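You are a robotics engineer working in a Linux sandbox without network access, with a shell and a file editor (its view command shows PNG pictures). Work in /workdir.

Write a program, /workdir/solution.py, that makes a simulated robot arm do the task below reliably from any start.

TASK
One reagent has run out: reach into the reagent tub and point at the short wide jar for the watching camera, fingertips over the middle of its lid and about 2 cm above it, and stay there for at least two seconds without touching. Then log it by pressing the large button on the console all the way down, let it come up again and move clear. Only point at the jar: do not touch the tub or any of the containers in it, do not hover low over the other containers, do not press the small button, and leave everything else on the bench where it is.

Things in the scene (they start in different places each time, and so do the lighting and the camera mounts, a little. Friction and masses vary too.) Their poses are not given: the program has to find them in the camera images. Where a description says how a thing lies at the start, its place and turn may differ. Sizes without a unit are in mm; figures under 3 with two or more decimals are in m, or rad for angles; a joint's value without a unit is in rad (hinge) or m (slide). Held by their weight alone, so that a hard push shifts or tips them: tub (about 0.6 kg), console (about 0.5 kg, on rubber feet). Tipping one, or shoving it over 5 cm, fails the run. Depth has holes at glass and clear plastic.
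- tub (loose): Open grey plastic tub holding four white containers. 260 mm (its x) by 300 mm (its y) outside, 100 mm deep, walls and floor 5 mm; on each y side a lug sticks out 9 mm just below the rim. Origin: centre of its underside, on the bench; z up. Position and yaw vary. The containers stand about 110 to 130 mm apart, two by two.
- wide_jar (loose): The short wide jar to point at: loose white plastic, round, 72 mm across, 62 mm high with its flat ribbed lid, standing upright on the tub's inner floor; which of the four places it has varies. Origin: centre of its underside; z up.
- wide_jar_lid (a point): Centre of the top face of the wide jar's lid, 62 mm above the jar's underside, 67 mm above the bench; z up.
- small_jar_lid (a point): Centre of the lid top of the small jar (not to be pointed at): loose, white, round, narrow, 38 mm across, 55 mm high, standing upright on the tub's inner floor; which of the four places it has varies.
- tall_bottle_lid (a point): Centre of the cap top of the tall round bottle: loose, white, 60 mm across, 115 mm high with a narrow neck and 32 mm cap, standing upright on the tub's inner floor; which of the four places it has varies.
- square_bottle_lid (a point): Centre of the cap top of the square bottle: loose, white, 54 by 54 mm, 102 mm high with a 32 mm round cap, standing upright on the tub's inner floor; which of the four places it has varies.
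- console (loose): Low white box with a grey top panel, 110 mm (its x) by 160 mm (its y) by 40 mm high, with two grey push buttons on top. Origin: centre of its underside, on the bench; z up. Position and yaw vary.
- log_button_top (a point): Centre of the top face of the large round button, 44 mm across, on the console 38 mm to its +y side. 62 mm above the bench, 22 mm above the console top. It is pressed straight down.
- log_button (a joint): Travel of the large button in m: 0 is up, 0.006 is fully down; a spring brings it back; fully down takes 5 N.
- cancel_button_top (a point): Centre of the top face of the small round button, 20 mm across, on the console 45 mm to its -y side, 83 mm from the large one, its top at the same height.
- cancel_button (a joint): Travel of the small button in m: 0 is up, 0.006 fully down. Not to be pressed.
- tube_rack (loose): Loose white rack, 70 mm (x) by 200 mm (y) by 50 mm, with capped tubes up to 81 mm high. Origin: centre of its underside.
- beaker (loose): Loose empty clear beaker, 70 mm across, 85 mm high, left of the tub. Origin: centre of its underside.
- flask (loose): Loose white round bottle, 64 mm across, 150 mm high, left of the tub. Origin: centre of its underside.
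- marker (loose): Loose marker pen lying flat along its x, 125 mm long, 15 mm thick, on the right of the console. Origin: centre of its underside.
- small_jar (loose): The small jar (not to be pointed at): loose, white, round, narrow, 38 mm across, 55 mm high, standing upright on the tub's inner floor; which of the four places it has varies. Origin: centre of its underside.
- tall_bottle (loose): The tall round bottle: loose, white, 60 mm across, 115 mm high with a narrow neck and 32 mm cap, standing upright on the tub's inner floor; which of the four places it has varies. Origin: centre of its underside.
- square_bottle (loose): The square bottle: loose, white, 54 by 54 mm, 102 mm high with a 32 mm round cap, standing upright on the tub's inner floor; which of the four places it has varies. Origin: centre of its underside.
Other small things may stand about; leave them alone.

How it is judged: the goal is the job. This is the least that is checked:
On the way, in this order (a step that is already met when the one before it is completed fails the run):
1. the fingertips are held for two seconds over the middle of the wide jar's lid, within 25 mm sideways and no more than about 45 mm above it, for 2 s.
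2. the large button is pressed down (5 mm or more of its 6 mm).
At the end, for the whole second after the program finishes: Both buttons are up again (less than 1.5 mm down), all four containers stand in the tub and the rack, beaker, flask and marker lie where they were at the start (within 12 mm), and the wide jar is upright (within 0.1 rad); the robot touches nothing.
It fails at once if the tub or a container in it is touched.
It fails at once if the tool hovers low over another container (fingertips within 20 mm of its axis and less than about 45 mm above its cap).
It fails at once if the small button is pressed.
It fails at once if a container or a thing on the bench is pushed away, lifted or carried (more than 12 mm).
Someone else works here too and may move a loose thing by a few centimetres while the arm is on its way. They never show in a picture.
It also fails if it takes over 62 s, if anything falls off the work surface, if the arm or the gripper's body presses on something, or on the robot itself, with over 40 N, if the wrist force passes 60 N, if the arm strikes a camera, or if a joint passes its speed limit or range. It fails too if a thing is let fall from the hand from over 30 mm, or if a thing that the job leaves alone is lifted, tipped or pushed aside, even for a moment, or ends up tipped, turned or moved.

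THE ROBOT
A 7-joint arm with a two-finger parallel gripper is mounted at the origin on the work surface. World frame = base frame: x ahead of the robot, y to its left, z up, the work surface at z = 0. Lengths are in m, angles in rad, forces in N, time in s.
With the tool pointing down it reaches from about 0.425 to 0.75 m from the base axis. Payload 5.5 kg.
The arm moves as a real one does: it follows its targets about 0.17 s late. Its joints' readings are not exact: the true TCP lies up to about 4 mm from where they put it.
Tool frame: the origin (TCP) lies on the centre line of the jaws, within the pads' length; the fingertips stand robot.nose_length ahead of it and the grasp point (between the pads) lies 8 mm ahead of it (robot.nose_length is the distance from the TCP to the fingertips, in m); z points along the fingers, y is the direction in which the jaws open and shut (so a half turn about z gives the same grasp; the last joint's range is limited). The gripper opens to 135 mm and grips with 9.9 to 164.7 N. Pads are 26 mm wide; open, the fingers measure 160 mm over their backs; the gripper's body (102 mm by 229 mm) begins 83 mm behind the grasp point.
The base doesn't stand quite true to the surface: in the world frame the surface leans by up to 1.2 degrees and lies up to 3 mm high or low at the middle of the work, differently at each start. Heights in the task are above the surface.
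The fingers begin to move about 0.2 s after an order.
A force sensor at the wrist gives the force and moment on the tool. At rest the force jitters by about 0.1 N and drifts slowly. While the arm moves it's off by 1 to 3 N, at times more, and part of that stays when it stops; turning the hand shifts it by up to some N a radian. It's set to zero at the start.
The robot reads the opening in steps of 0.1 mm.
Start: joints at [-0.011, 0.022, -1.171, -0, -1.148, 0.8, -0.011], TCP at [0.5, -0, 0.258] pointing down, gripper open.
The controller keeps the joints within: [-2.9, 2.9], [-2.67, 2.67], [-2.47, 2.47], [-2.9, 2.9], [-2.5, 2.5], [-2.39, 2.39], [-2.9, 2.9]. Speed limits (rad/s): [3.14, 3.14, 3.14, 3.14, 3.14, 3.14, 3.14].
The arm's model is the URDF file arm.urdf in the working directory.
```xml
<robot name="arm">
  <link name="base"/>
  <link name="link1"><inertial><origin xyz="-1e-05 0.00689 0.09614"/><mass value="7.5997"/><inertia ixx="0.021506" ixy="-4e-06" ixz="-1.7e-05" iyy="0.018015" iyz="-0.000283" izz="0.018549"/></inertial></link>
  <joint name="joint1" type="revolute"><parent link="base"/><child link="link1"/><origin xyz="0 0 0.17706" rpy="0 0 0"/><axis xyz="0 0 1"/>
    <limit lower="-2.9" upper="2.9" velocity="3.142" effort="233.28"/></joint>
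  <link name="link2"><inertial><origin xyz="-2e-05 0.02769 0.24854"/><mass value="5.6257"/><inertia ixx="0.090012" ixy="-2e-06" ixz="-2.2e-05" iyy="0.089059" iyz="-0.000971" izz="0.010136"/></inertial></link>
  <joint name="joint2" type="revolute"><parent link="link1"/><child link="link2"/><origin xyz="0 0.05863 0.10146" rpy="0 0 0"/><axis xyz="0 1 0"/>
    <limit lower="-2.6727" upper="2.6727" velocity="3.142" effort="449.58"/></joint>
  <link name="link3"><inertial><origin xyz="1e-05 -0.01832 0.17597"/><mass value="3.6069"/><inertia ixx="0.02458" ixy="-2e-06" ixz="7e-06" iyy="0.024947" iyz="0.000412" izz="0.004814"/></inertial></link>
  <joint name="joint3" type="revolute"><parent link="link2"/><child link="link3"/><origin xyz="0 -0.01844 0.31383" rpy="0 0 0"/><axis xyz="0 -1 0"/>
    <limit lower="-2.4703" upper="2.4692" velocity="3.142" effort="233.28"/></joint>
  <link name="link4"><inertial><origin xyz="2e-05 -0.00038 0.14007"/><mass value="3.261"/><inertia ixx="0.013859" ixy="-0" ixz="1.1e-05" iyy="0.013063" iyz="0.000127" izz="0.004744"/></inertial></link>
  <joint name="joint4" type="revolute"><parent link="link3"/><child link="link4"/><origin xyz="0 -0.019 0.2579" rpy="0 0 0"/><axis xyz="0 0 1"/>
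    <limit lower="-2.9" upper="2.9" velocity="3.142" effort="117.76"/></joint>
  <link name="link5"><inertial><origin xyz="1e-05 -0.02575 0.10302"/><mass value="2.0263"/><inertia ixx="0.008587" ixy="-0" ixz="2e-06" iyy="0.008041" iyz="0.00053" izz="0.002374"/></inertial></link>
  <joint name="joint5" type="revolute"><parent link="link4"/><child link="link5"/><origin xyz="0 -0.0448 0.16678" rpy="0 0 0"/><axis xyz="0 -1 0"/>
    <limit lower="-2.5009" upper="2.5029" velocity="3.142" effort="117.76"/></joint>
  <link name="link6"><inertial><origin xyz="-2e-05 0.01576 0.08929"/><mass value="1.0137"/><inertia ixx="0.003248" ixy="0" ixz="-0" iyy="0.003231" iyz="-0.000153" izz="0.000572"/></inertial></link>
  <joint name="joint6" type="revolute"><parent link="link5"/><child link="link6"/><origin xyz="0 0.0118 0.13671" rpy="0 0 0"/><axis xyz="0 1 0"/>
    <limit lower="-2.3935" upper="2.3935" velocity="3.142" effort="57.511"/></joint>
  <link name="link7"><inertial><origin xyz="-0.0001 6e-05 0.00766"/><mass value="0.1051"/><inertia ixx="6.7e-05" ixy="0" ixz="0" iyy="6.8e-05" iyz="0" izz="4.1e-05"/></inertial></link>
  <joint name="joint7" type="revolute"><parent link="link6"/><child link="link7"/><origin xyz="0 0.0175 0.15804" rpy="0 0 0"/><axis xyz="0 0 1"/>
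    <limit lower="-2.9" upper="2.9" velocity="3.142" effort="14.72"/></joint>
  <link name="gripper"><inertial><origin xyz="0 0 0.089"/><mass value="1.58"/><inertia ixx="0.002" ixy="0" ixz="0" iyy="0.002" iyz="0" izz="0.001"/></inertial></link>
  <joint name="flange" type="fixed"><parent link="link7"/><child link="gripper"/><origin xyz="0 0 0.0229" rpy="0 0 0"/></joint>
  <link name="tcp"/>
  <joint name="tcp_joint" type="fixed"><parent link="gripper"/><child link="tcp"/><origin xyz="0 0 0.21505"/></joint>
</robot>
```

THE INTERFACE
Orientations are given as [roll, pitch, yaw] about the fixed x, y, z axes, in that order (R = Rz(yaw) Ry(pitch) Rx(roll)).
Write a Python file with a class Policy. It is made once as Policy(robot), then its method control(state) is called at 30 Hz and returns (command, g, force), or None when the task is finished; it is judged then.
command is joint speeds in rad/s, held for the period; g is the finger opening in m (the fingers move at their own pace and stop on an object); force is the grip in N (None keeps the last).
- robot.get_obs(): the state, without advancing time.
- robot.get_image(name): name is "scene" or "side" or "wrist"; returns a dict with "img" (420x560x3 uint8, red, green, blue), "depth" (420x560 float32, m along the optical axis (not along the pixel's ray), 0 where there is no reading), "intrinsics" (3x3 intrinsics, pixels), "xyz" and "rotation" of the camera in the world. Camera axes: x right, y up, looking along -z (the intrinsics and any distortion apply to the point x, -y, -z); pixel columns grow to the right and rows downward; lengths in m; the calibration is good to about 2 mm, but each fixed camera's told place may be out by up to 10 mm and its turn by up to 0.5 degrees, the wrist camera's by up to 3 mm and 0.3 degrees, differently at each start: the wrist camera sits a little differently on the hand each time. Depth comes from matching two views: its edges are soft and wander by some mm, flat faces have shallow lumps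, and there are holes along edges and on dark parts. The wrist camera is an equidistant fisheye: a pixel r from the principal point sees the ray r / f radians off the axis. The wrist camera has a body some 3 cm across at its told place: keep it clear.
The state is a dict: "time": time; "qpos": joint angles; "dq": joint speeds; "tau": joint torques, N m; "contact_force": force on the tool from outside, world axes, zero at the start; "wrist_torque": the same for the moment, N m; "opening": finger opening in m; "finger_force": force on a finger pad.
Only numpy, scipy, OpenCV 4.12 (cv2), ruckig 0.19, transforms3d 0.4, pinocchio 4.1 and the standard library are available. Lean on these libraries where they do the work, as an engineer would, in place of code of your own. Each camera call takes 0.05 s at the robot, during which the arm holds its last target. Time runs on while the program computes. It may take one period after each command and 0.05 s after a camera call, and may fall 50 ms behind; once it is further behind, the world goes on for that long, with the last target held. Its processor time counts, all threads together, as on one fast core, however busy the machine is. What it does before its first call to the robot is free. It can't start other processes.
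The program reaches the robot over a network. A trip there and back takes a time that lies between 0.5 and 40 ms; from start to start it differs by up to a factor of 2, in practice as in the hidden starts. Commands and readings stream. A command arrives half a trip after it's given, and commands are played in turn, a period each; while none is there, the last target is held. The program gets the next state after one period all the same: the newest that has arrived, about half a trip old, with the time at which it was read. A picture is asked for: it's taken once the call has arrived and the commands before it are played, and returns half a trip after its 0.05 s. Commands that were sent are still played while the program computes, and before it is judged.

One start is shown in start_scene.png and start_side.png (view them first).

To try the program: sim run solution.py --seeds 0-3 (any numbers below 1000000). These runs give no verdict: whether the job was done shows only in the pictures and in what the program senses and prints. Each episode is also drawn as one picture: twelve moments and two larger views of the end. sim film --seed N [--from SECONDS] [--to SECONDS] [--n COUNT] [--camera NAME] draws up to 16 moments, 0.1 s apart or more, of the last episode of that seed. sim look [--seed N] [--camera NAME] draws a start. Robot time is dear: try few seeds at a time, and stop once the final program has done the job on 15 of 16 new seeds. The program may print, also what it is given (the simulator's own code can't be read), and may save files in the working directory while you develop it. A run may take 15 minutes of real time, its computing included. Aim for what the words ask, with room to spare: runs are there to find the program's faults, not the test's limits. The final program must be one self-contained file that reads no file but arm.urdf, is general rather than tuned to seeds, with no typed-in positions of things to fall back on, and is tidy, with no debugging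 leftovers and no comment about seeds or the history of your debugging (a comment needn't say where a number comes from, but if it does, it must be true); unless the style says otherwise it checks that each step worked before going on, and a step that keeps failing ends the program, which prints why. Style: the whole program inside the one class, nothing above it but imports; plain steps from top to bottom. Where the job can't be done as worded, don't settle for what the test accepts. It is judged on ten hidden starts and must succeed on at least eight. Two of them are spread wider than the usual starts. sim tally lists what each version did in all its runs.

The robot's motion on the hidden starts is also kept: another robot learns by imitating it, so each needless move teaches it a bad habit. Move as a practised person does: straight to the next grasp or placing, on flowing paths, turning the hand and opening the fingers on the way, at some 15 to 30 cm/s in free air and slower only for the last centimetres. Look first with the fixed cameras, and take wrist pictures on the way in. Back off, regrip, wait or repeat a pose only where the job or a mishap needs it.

View /workdir/start_scene.png

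View /workdir/start_side.png

```bash
cd /workdir; ls -la; sim --help; sim run --help; sim look --help; nproc; python3 -c "import matplotlib; print(matplotlib.__version__)"
```

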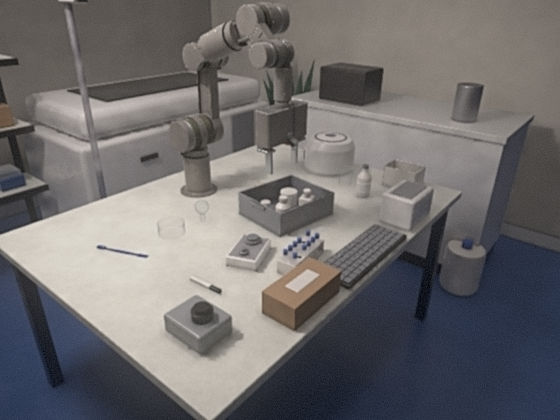

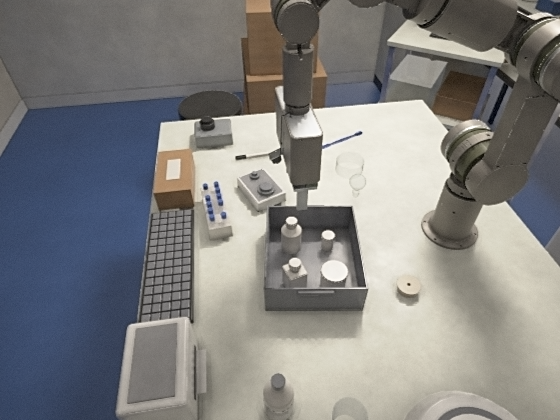

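```text
total 660
drwxr-xr-x  3 agent agent   4096 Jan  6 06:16 .
drwxr-xr-x 23 root  root    4096 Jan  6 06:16 ..
-rw-r--r--  1 agent agent   3487 Jan  1  1970 arm.urdf
drwxr-xr-x  2 agent agent   4096 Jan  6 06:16 pics
-rw-r--r--  1 agent agent 332026 Jan  1  1970 start_scene.png
-rw-r--r--  1 agent agent 320485 Jan  1  1970 start_side.png
usage: sim [-h] {run,look,film,tally} ...

positional arguments:
  {run,look,film,tally}

options:
  -h, --help            show this help message and exit
usage: sim run [-h] [--seeds SEEDS] [--film] program

positional arguments:
  program

options:
  -h, --help     show this help message and exit
  --seeds SEEDS
  --film
usage: sim look [-h] [--seed SEED] [--camera CAMERA]

options:
  -h, --help       show this help message and exit
  --seed SEED
  --camera CAMERA
4
Traceback (most recent call last):
  File "<string>", line 1, in <module>
    import matplotlib; print(matplotlib.__version__)
    ^^^^^^^^^^^^^^^^^
ModuleNotFoundError: No module named 'matplotlib'
```

```bash
cd /workdir; mkdir -p dev data; cat > dev/cap.py <<'E'
import numpy as np, pickle, os, time
class Policy:
    def __init__(s, robot):
        s.r=robot
    def control(s, st):
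        d={n:s.r.get_image(n) for n in ("scene","side","wrist")}
        d['state']=st
        k=len(os.listdir('/workdir/data'))
        pickle.dump(d,open(f'/workdir/data/s{k}.pkl','wb'))
        print(k, s.r.nose_length,[a for a in dir(s.r) if a[0]!='_'], st)
        for n in ("scene","side","wrist"): print(n,{k:v for k,v in d[n].items() if k not in('img','depth')})
        return None
E
sim run dev/cap.py --seeds 0-0; ls pics data
```

```text
seed 0: ran (1.47 s)
  peaks (forces smoothed over 0.04 s; joint_speed as a share of its limit): {'wrist_N': 0.02, 'joint_speed': 0.0}
  printed:
    0 0.019 ['PlanningError', 'get_image', 'get_obs', 'nose_length'] {'time': 0.0, 'qpos': array([-1.13953362e-02,  2.29768691e-02, -1.17156526e+00,  7.82132206e-05,
           -1.14814867e+00,  8.00196311e-01, -1.13972983e-02]), 'dq': array([-7.01568915e-04, -3.01935242e-04, -3.61772560e-04, -6.25950629e-05,
           -1.56609999e-04,  9.08121728e-04,  1.03233502e-04]), 'tau': array([-4.70094031e-01, -4.01277778e+01,  4.71074110e+01, -1.79674180e+00,
            4.06977004e+00, -1.76404616e-03,  8.57044398e-03]), 'contact_force': array([0., 0., 0.]), 'wrist_torque': array([-0.00152784, -0.00098826, -0.00229811]), 'finger_force': 0.0, 'opening': 0.135198}
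    scene {'intrinsics': array([[433.00295128,   0.        , 281.23258564],
           [  0.        , 433.00295128, 206.93967588],
           [  0.        ,   0.        ,   1.        ]]), 'xyz': array([ 1.45184611, -1.21027291,  0.83494408]), 'rotation': array([ 1.11364971, -0.00851808,  0.67598744])}
    side {'intrinsics': array([[391.2148889 ,   0.        , 280.80317083],
           [  0.        , 391.2148889 , 214.32054742],
           [  0.        ,   0.        ,   1.        ]]), 'xyz': array([0.64306724, 0.74329448, 0.89586613]), 'rotation': array([ 0.7907301 , -0.02065119,  3.03143015])}
    wrist {'intrinsics': array([[325.1922621 ,   0.        , 284.58143766],
           [  0.        , 325.1922621 , 209.10254658],
           [  0.        ,   0.        ,   1.        ]]), 'xyz': array([0.41547015, 0.00073581, 0.43164529]), 'rotation': array([-2.66651974e-01, -1.76195681e-04,  1.57011486e+00])}
1 run
data:
s0.pkl

pics:
```

```bash
cd /workdir; sim run dev/cap.py --seeds 1-7 | grep -v -e '^      ' | cut -c1-200 | grep -e seed -e printed -A1| cut -c1-30; ls data; cat > dev/v.py <<'E'
import pickle,cv2,numpy as np,sys
from transforms3d.euler import euler2mat
def load(k): return pickle.load(open(f'/workdir/data/s{k}.pkl','rb'))
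if __name__=='__main__':
    d=load(0);rows=[]
    for n in("scene","side","wrist"):
        z=d[n]['depth']; lo,hi={'scene':(1,2.5),'side':(.6,1.6),'wrist':(.1,.6)}[n]
        c=cv2.applyColorMap(np.clip((z-lo)/(hi-lo)*255,0,255).astype('u1'),cv2.COLORMAP_TURBO);c[z==0]=0
        rows.append(np.hstack([d[n]['img'][...,::-1],c]))
    cv2.imwrite('pics/a.png',np.vstack(rows))
    for n in("scene","side","wrist"):
        im=[load(k)[n]['img'][...,::-1] for k in range(8)]
        im.append(im[0]*0)
        cv2.imwrite(f'pics/{n}.png',np.vstack([np.hstack(im[i:i+3]) for i in(0,3,6)]))
E
python3 dev/v.py
```

View /workdir/pics/a.png

View /workdir/pics/side.png

View /workdir/pics/wrist.png

View /workdir/pics/scene.png

```text
seed 1: ran (1.46 s)
  peaks (forces smoothed over 
  printed:
    3 0.019 ['PlanningError', 
--
seed 2: ran (1.47 s)
  peaks (forces smoothed over 
  printed:
    1 0.019 ['PlanningError', 
--
seed 3: ran (1.46 s)
  peaks (forces smoothed over 
  printed:
    2 0.019 ['PlanningError', 
--
seed 4: ran (1.46 s)
  peaks (forces smoothed over 
  printed:
    4 0.019 ['PlanningError', 
--
seed 5: ran (1.46 s)
  peaks (forces smoothed over 
  printed:
    5 0.019 ['PlanningError', 
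--
seed 6: ran (1.46 s)
  peaks (forces smoothed over 
  printed:
    6 0.019 ['PlanningError', 
--
seed 7: ran (1.46 s)
  peaks (forces smoothed over 
  printed:
    7 0.019 ['PlanningError', 
s0.pkl
s1.pkl
s2.pkl
s3.pkl
s4.pkl
s5.pkl
s6.pkl
s7.pkl
```

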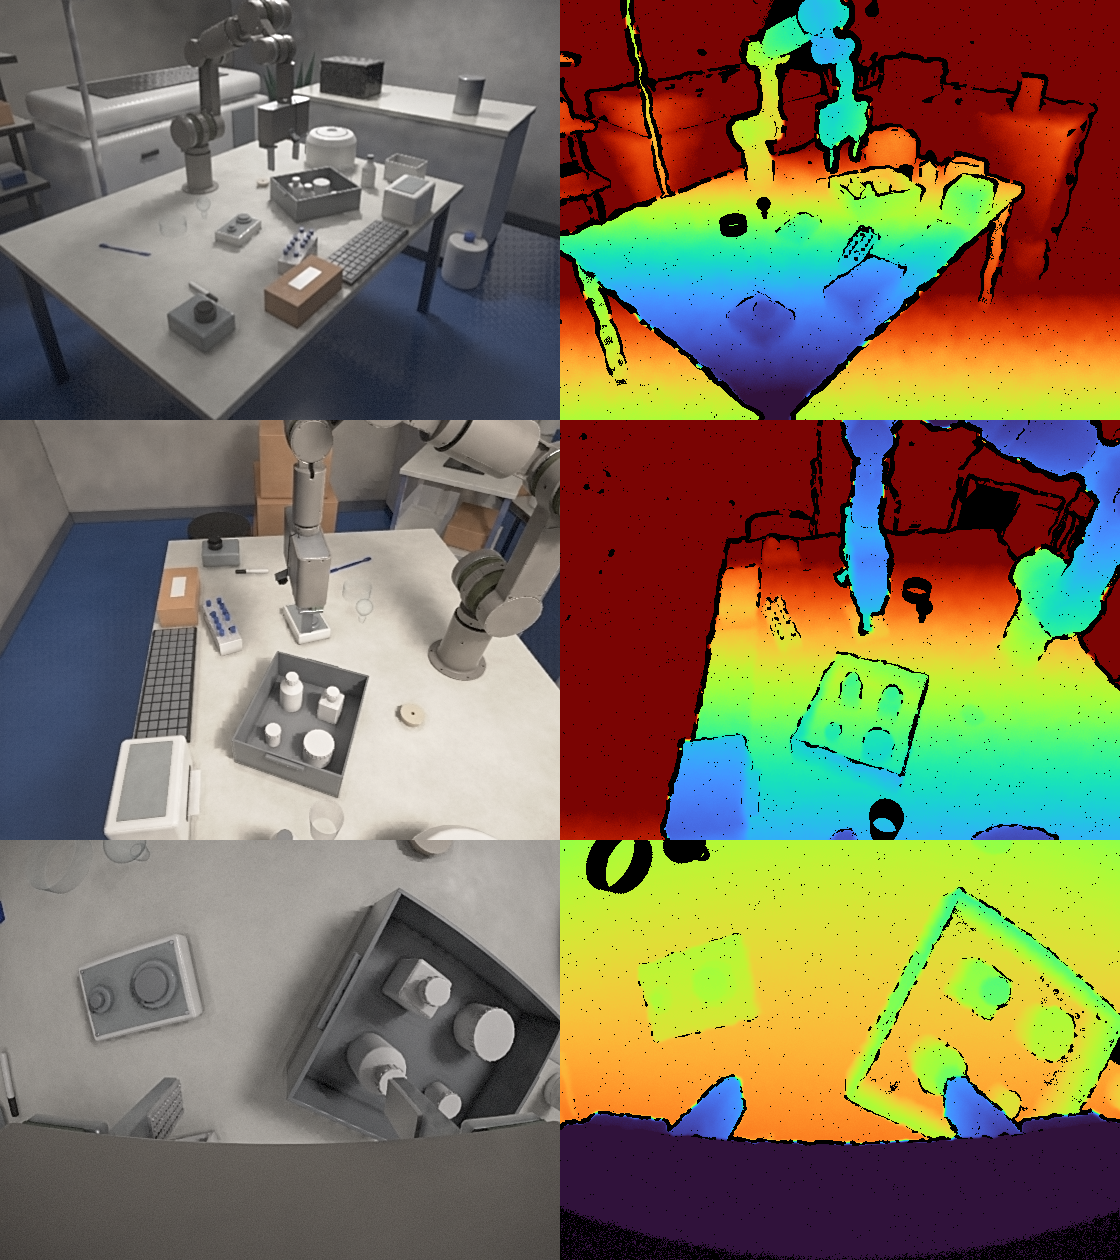

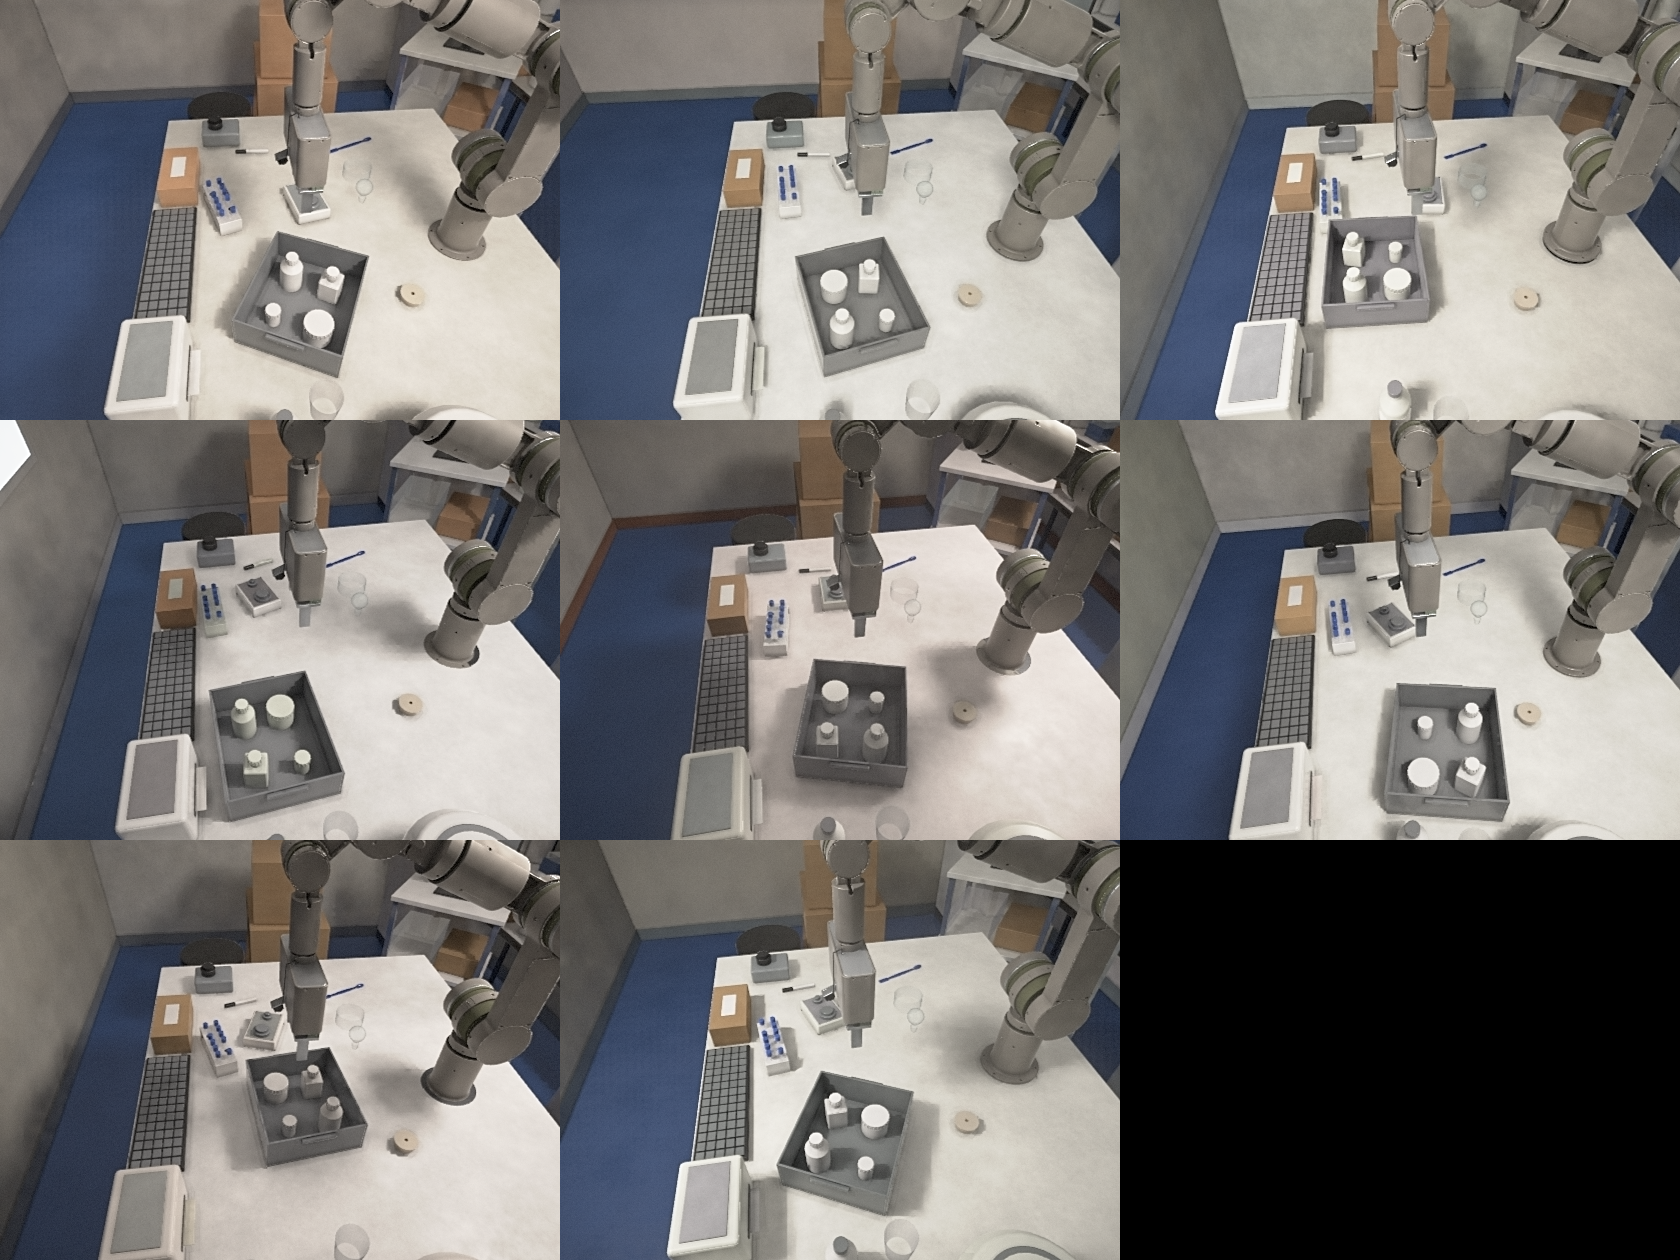

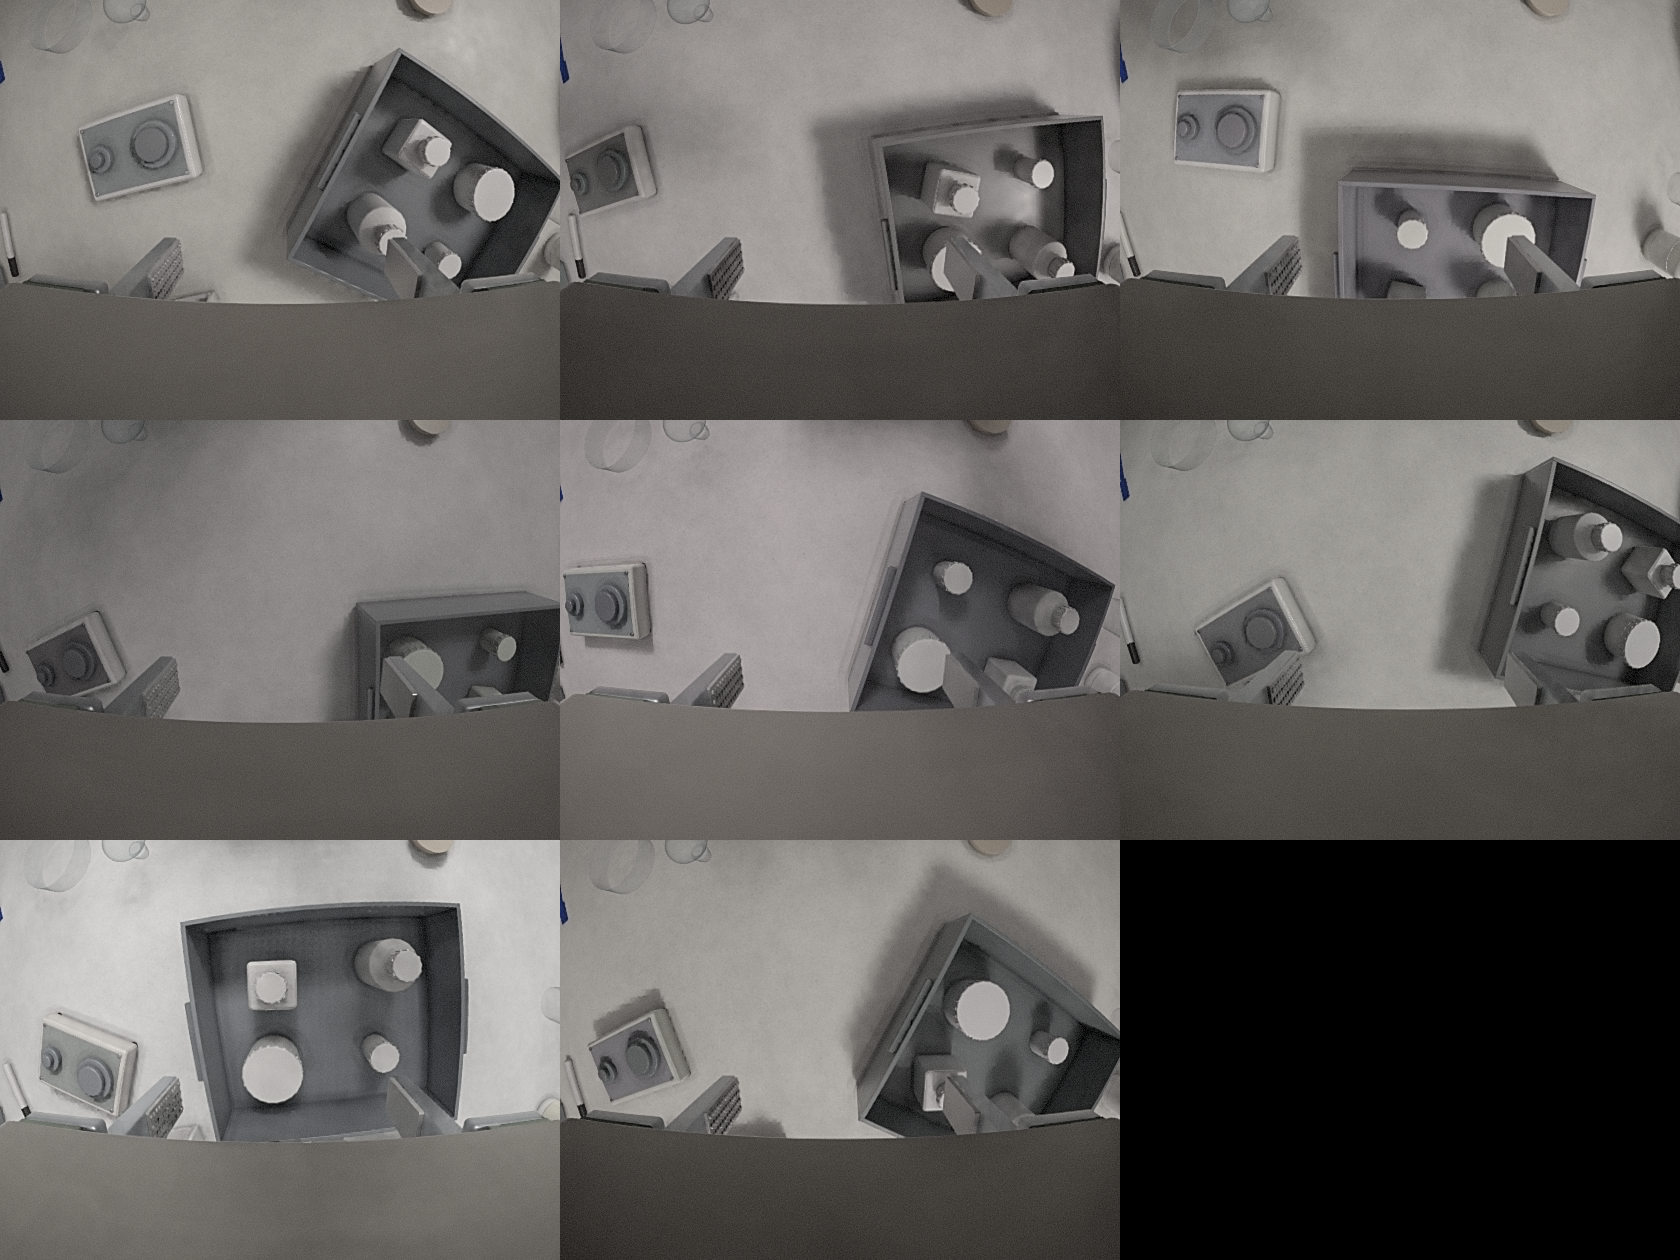

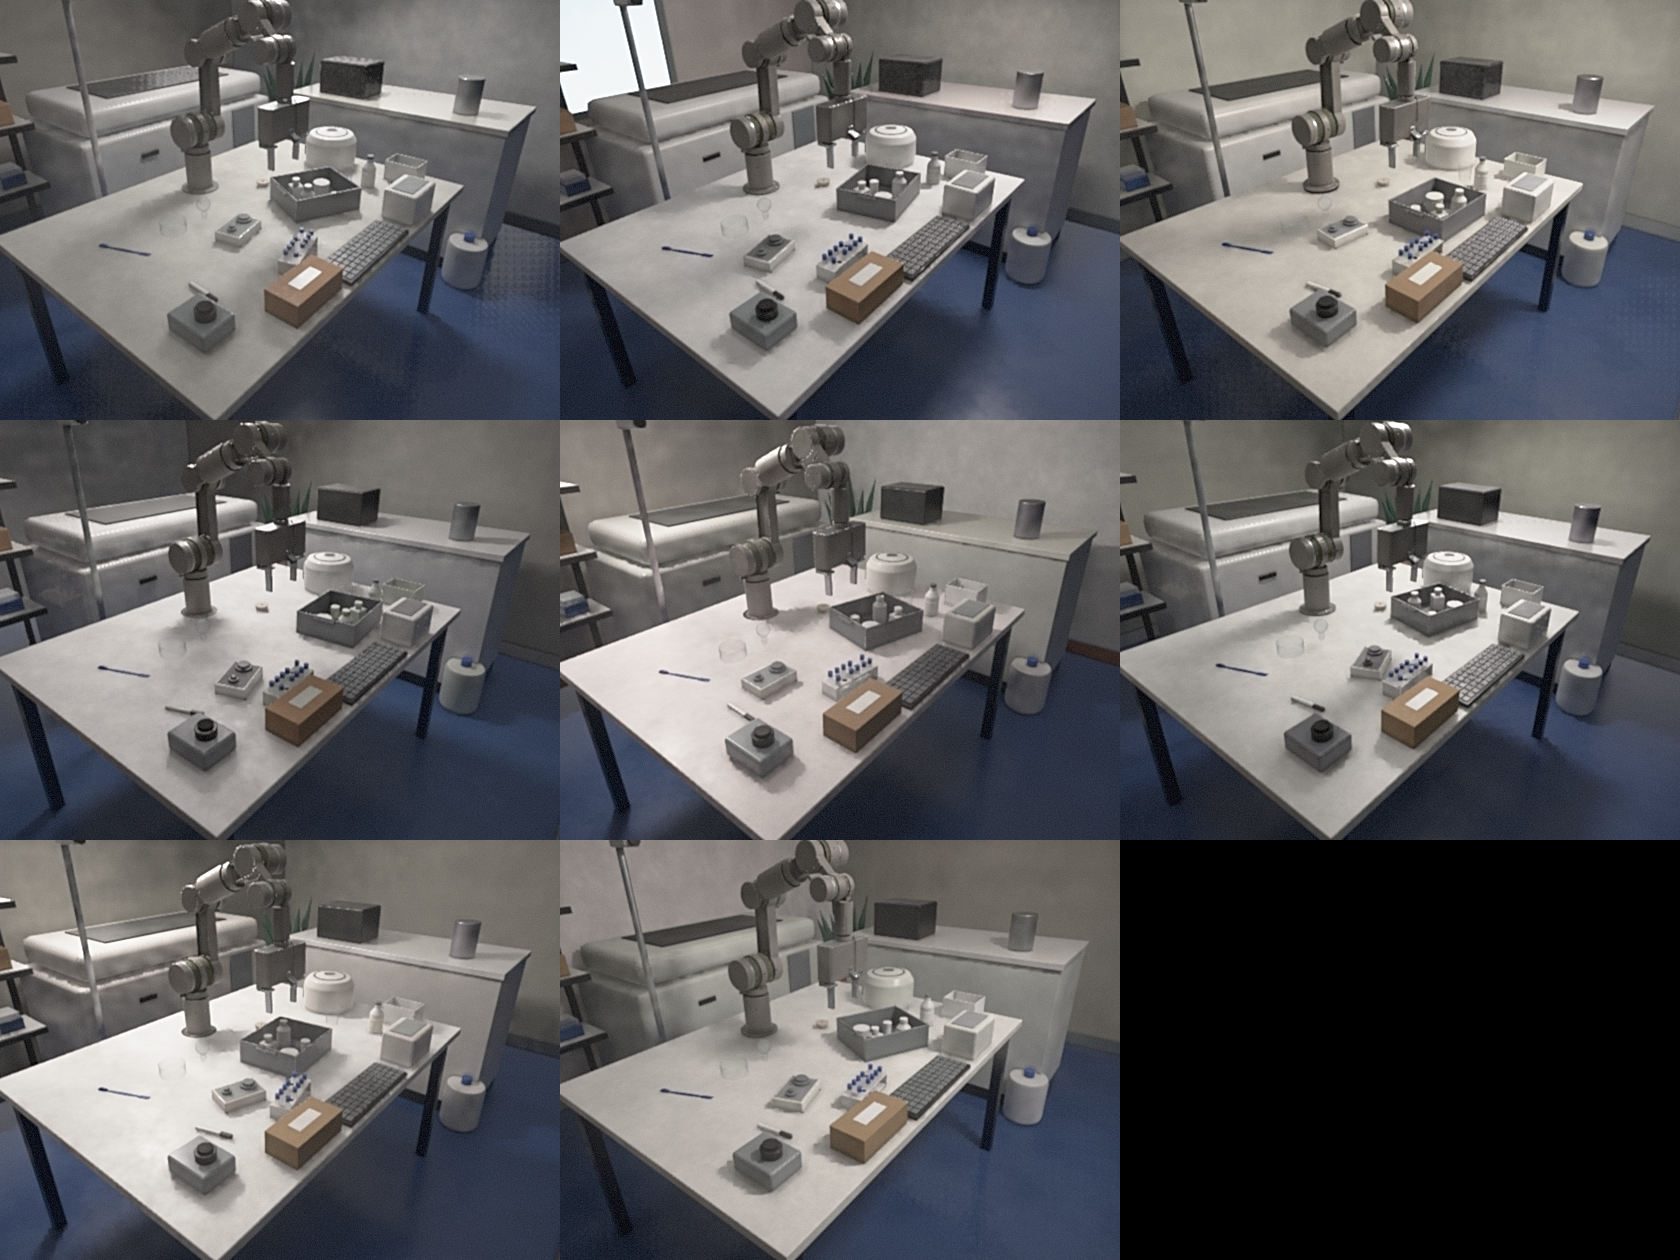

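```bash
cd /workdir; cat > dev/h.py <<'E'
from v import *
def cloud(p,fish):
    K=p['intrinsics'];z=p['depth'];v,u=np.indices(z.shape)
    x=(u-K[0,2])/K[0,0];y=(v-K[1,2])/K[1,1]
    if fish:
        r=np.hypot(x,y)+1e-9;s=np.tan(r)/r;x=x*s;y=y*s
    P=np.stack([x*z,-y*z,-z],-1)@euler2mat(*p['rotation']).T+p['xyz']
    return P[z>0],p['img'][z>0]
def plane(P):
    Q=P[(P[:,0]>.2)&(P[:,0]<.8)&(abs(P[:,1])<.5)&(abs(P[:,2])<.035)]
    A=np.c_[Q[:,:2]-[.55,0],np.ones(len(Q))];c=np.array([0,0,np.median(Q[:,2])])
    for t in(.02,.01,.006,.004,.004):
        m=abs(A@c-Q[:,2])<t;c=np.linalg.lstsq(A[m],Q[m,2],rcond=None)[0]
    return c,np.std((A@c-Q[:,2])[m])
if __name__=='__main__':
  rows=[]
  for k in range(8):
    d=load(k);row=[]
    for n in("scene","side","wrist"):
        P,C=cloud(d[n],n=='wrist');c,s=plane(P);print(k,n,c.round(4),round(s,4))
        h=P[:,2]-(P[:,:2]-[.55,0])@c[:2]-c[2]
        m=(h<.16)&(P[:,0]>.3)&(P[:,0]<.9)&(abs(P[:,1])<.55)
        o=np.argsort(h[m]);Q=P[m][o];hh=h[m][o]
        im=np.zeros((301,551),'f4')-1;im[((Q[:,0]-.3)/.002).astype(int),((Q[:,1]+.55)/.002).astype(int)]=hh
        im=np.where(im<-.5,cv2.dilate(im,np.ones((2,2))),im)
        cc=cv2.applyColorMap(np.clip((im+.01)/.14*255,0,255).astype('u1'),cv2.COLORMAP_TURBO);cc[im<-.5]=0
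        row.append(cc)
    rows.append(np.hstack(row))
  cv2.imwrite('pics/a.png',np.vstack(rows[:4]));cv2.imwrite('pics/b.png',np.vstack(rows[4:]))
E
python3 dev/h.py
```

View /workdir/pics/a.png

View /workdir/pics/b.png

```text
0 scene [-0.0069  0.0181  0.0249] 0.0021
0 side [-0.0094  0.0139 -0.0061] 0.002
0 wrist [0.0076 0.0066 0.0081] 0.0015
1 scene [0.0054 0.0201 0.0056] 0.0022
1 side [ 0.0095  0.0171 -0.0029] 0.002
1 wrist [ 0.0106  0.0158 -0.0015] 0.0015
2 scene [ 0.024   0.001  -0.0075] 0.0021
2 side [ 0.0223 -0.0027  0.0003] 0.002
2 wrist [ 0.0287  0.0012 -0.    ] 0.0014
3 scene [-0.0199  0.0051 -0.0028] 0.0021
3 side [-0.0202 -0.003  -0.0075] 0.0021
3 wrist [-0.011  -0.0042 -0.0006] 0.001
4 scene [-0.0153 -0.0049  0.0122] 0.0021
4 side [-0.017  -0.0003 -0.0047] 0.002
4 wrist [-0.0027 -0.0049  0.001 ] 0.0015
5 scene [-0.0059  0.0167  0.0038] 0.0022
5 side [ 0.0008  0.0215 -0.0045] 0.002
5 wrist [ 0.0055  0.0177 -0.0041] 0.0014
6 scene [-0.0127  0.0064  0.006 ] 0.0022
6 side [-0.0083  0.0027  0.0044] 0.002
6 wrist [-0.0024  0.0001  0.0038] 0.0019
7 scene [0.0086 0.0205 0.0089] 0.0021
7 side [0.0094 0.0167 0.0041] 0.002
7 wrist [0.0202 0.0168 0.0007] 0.0014
```

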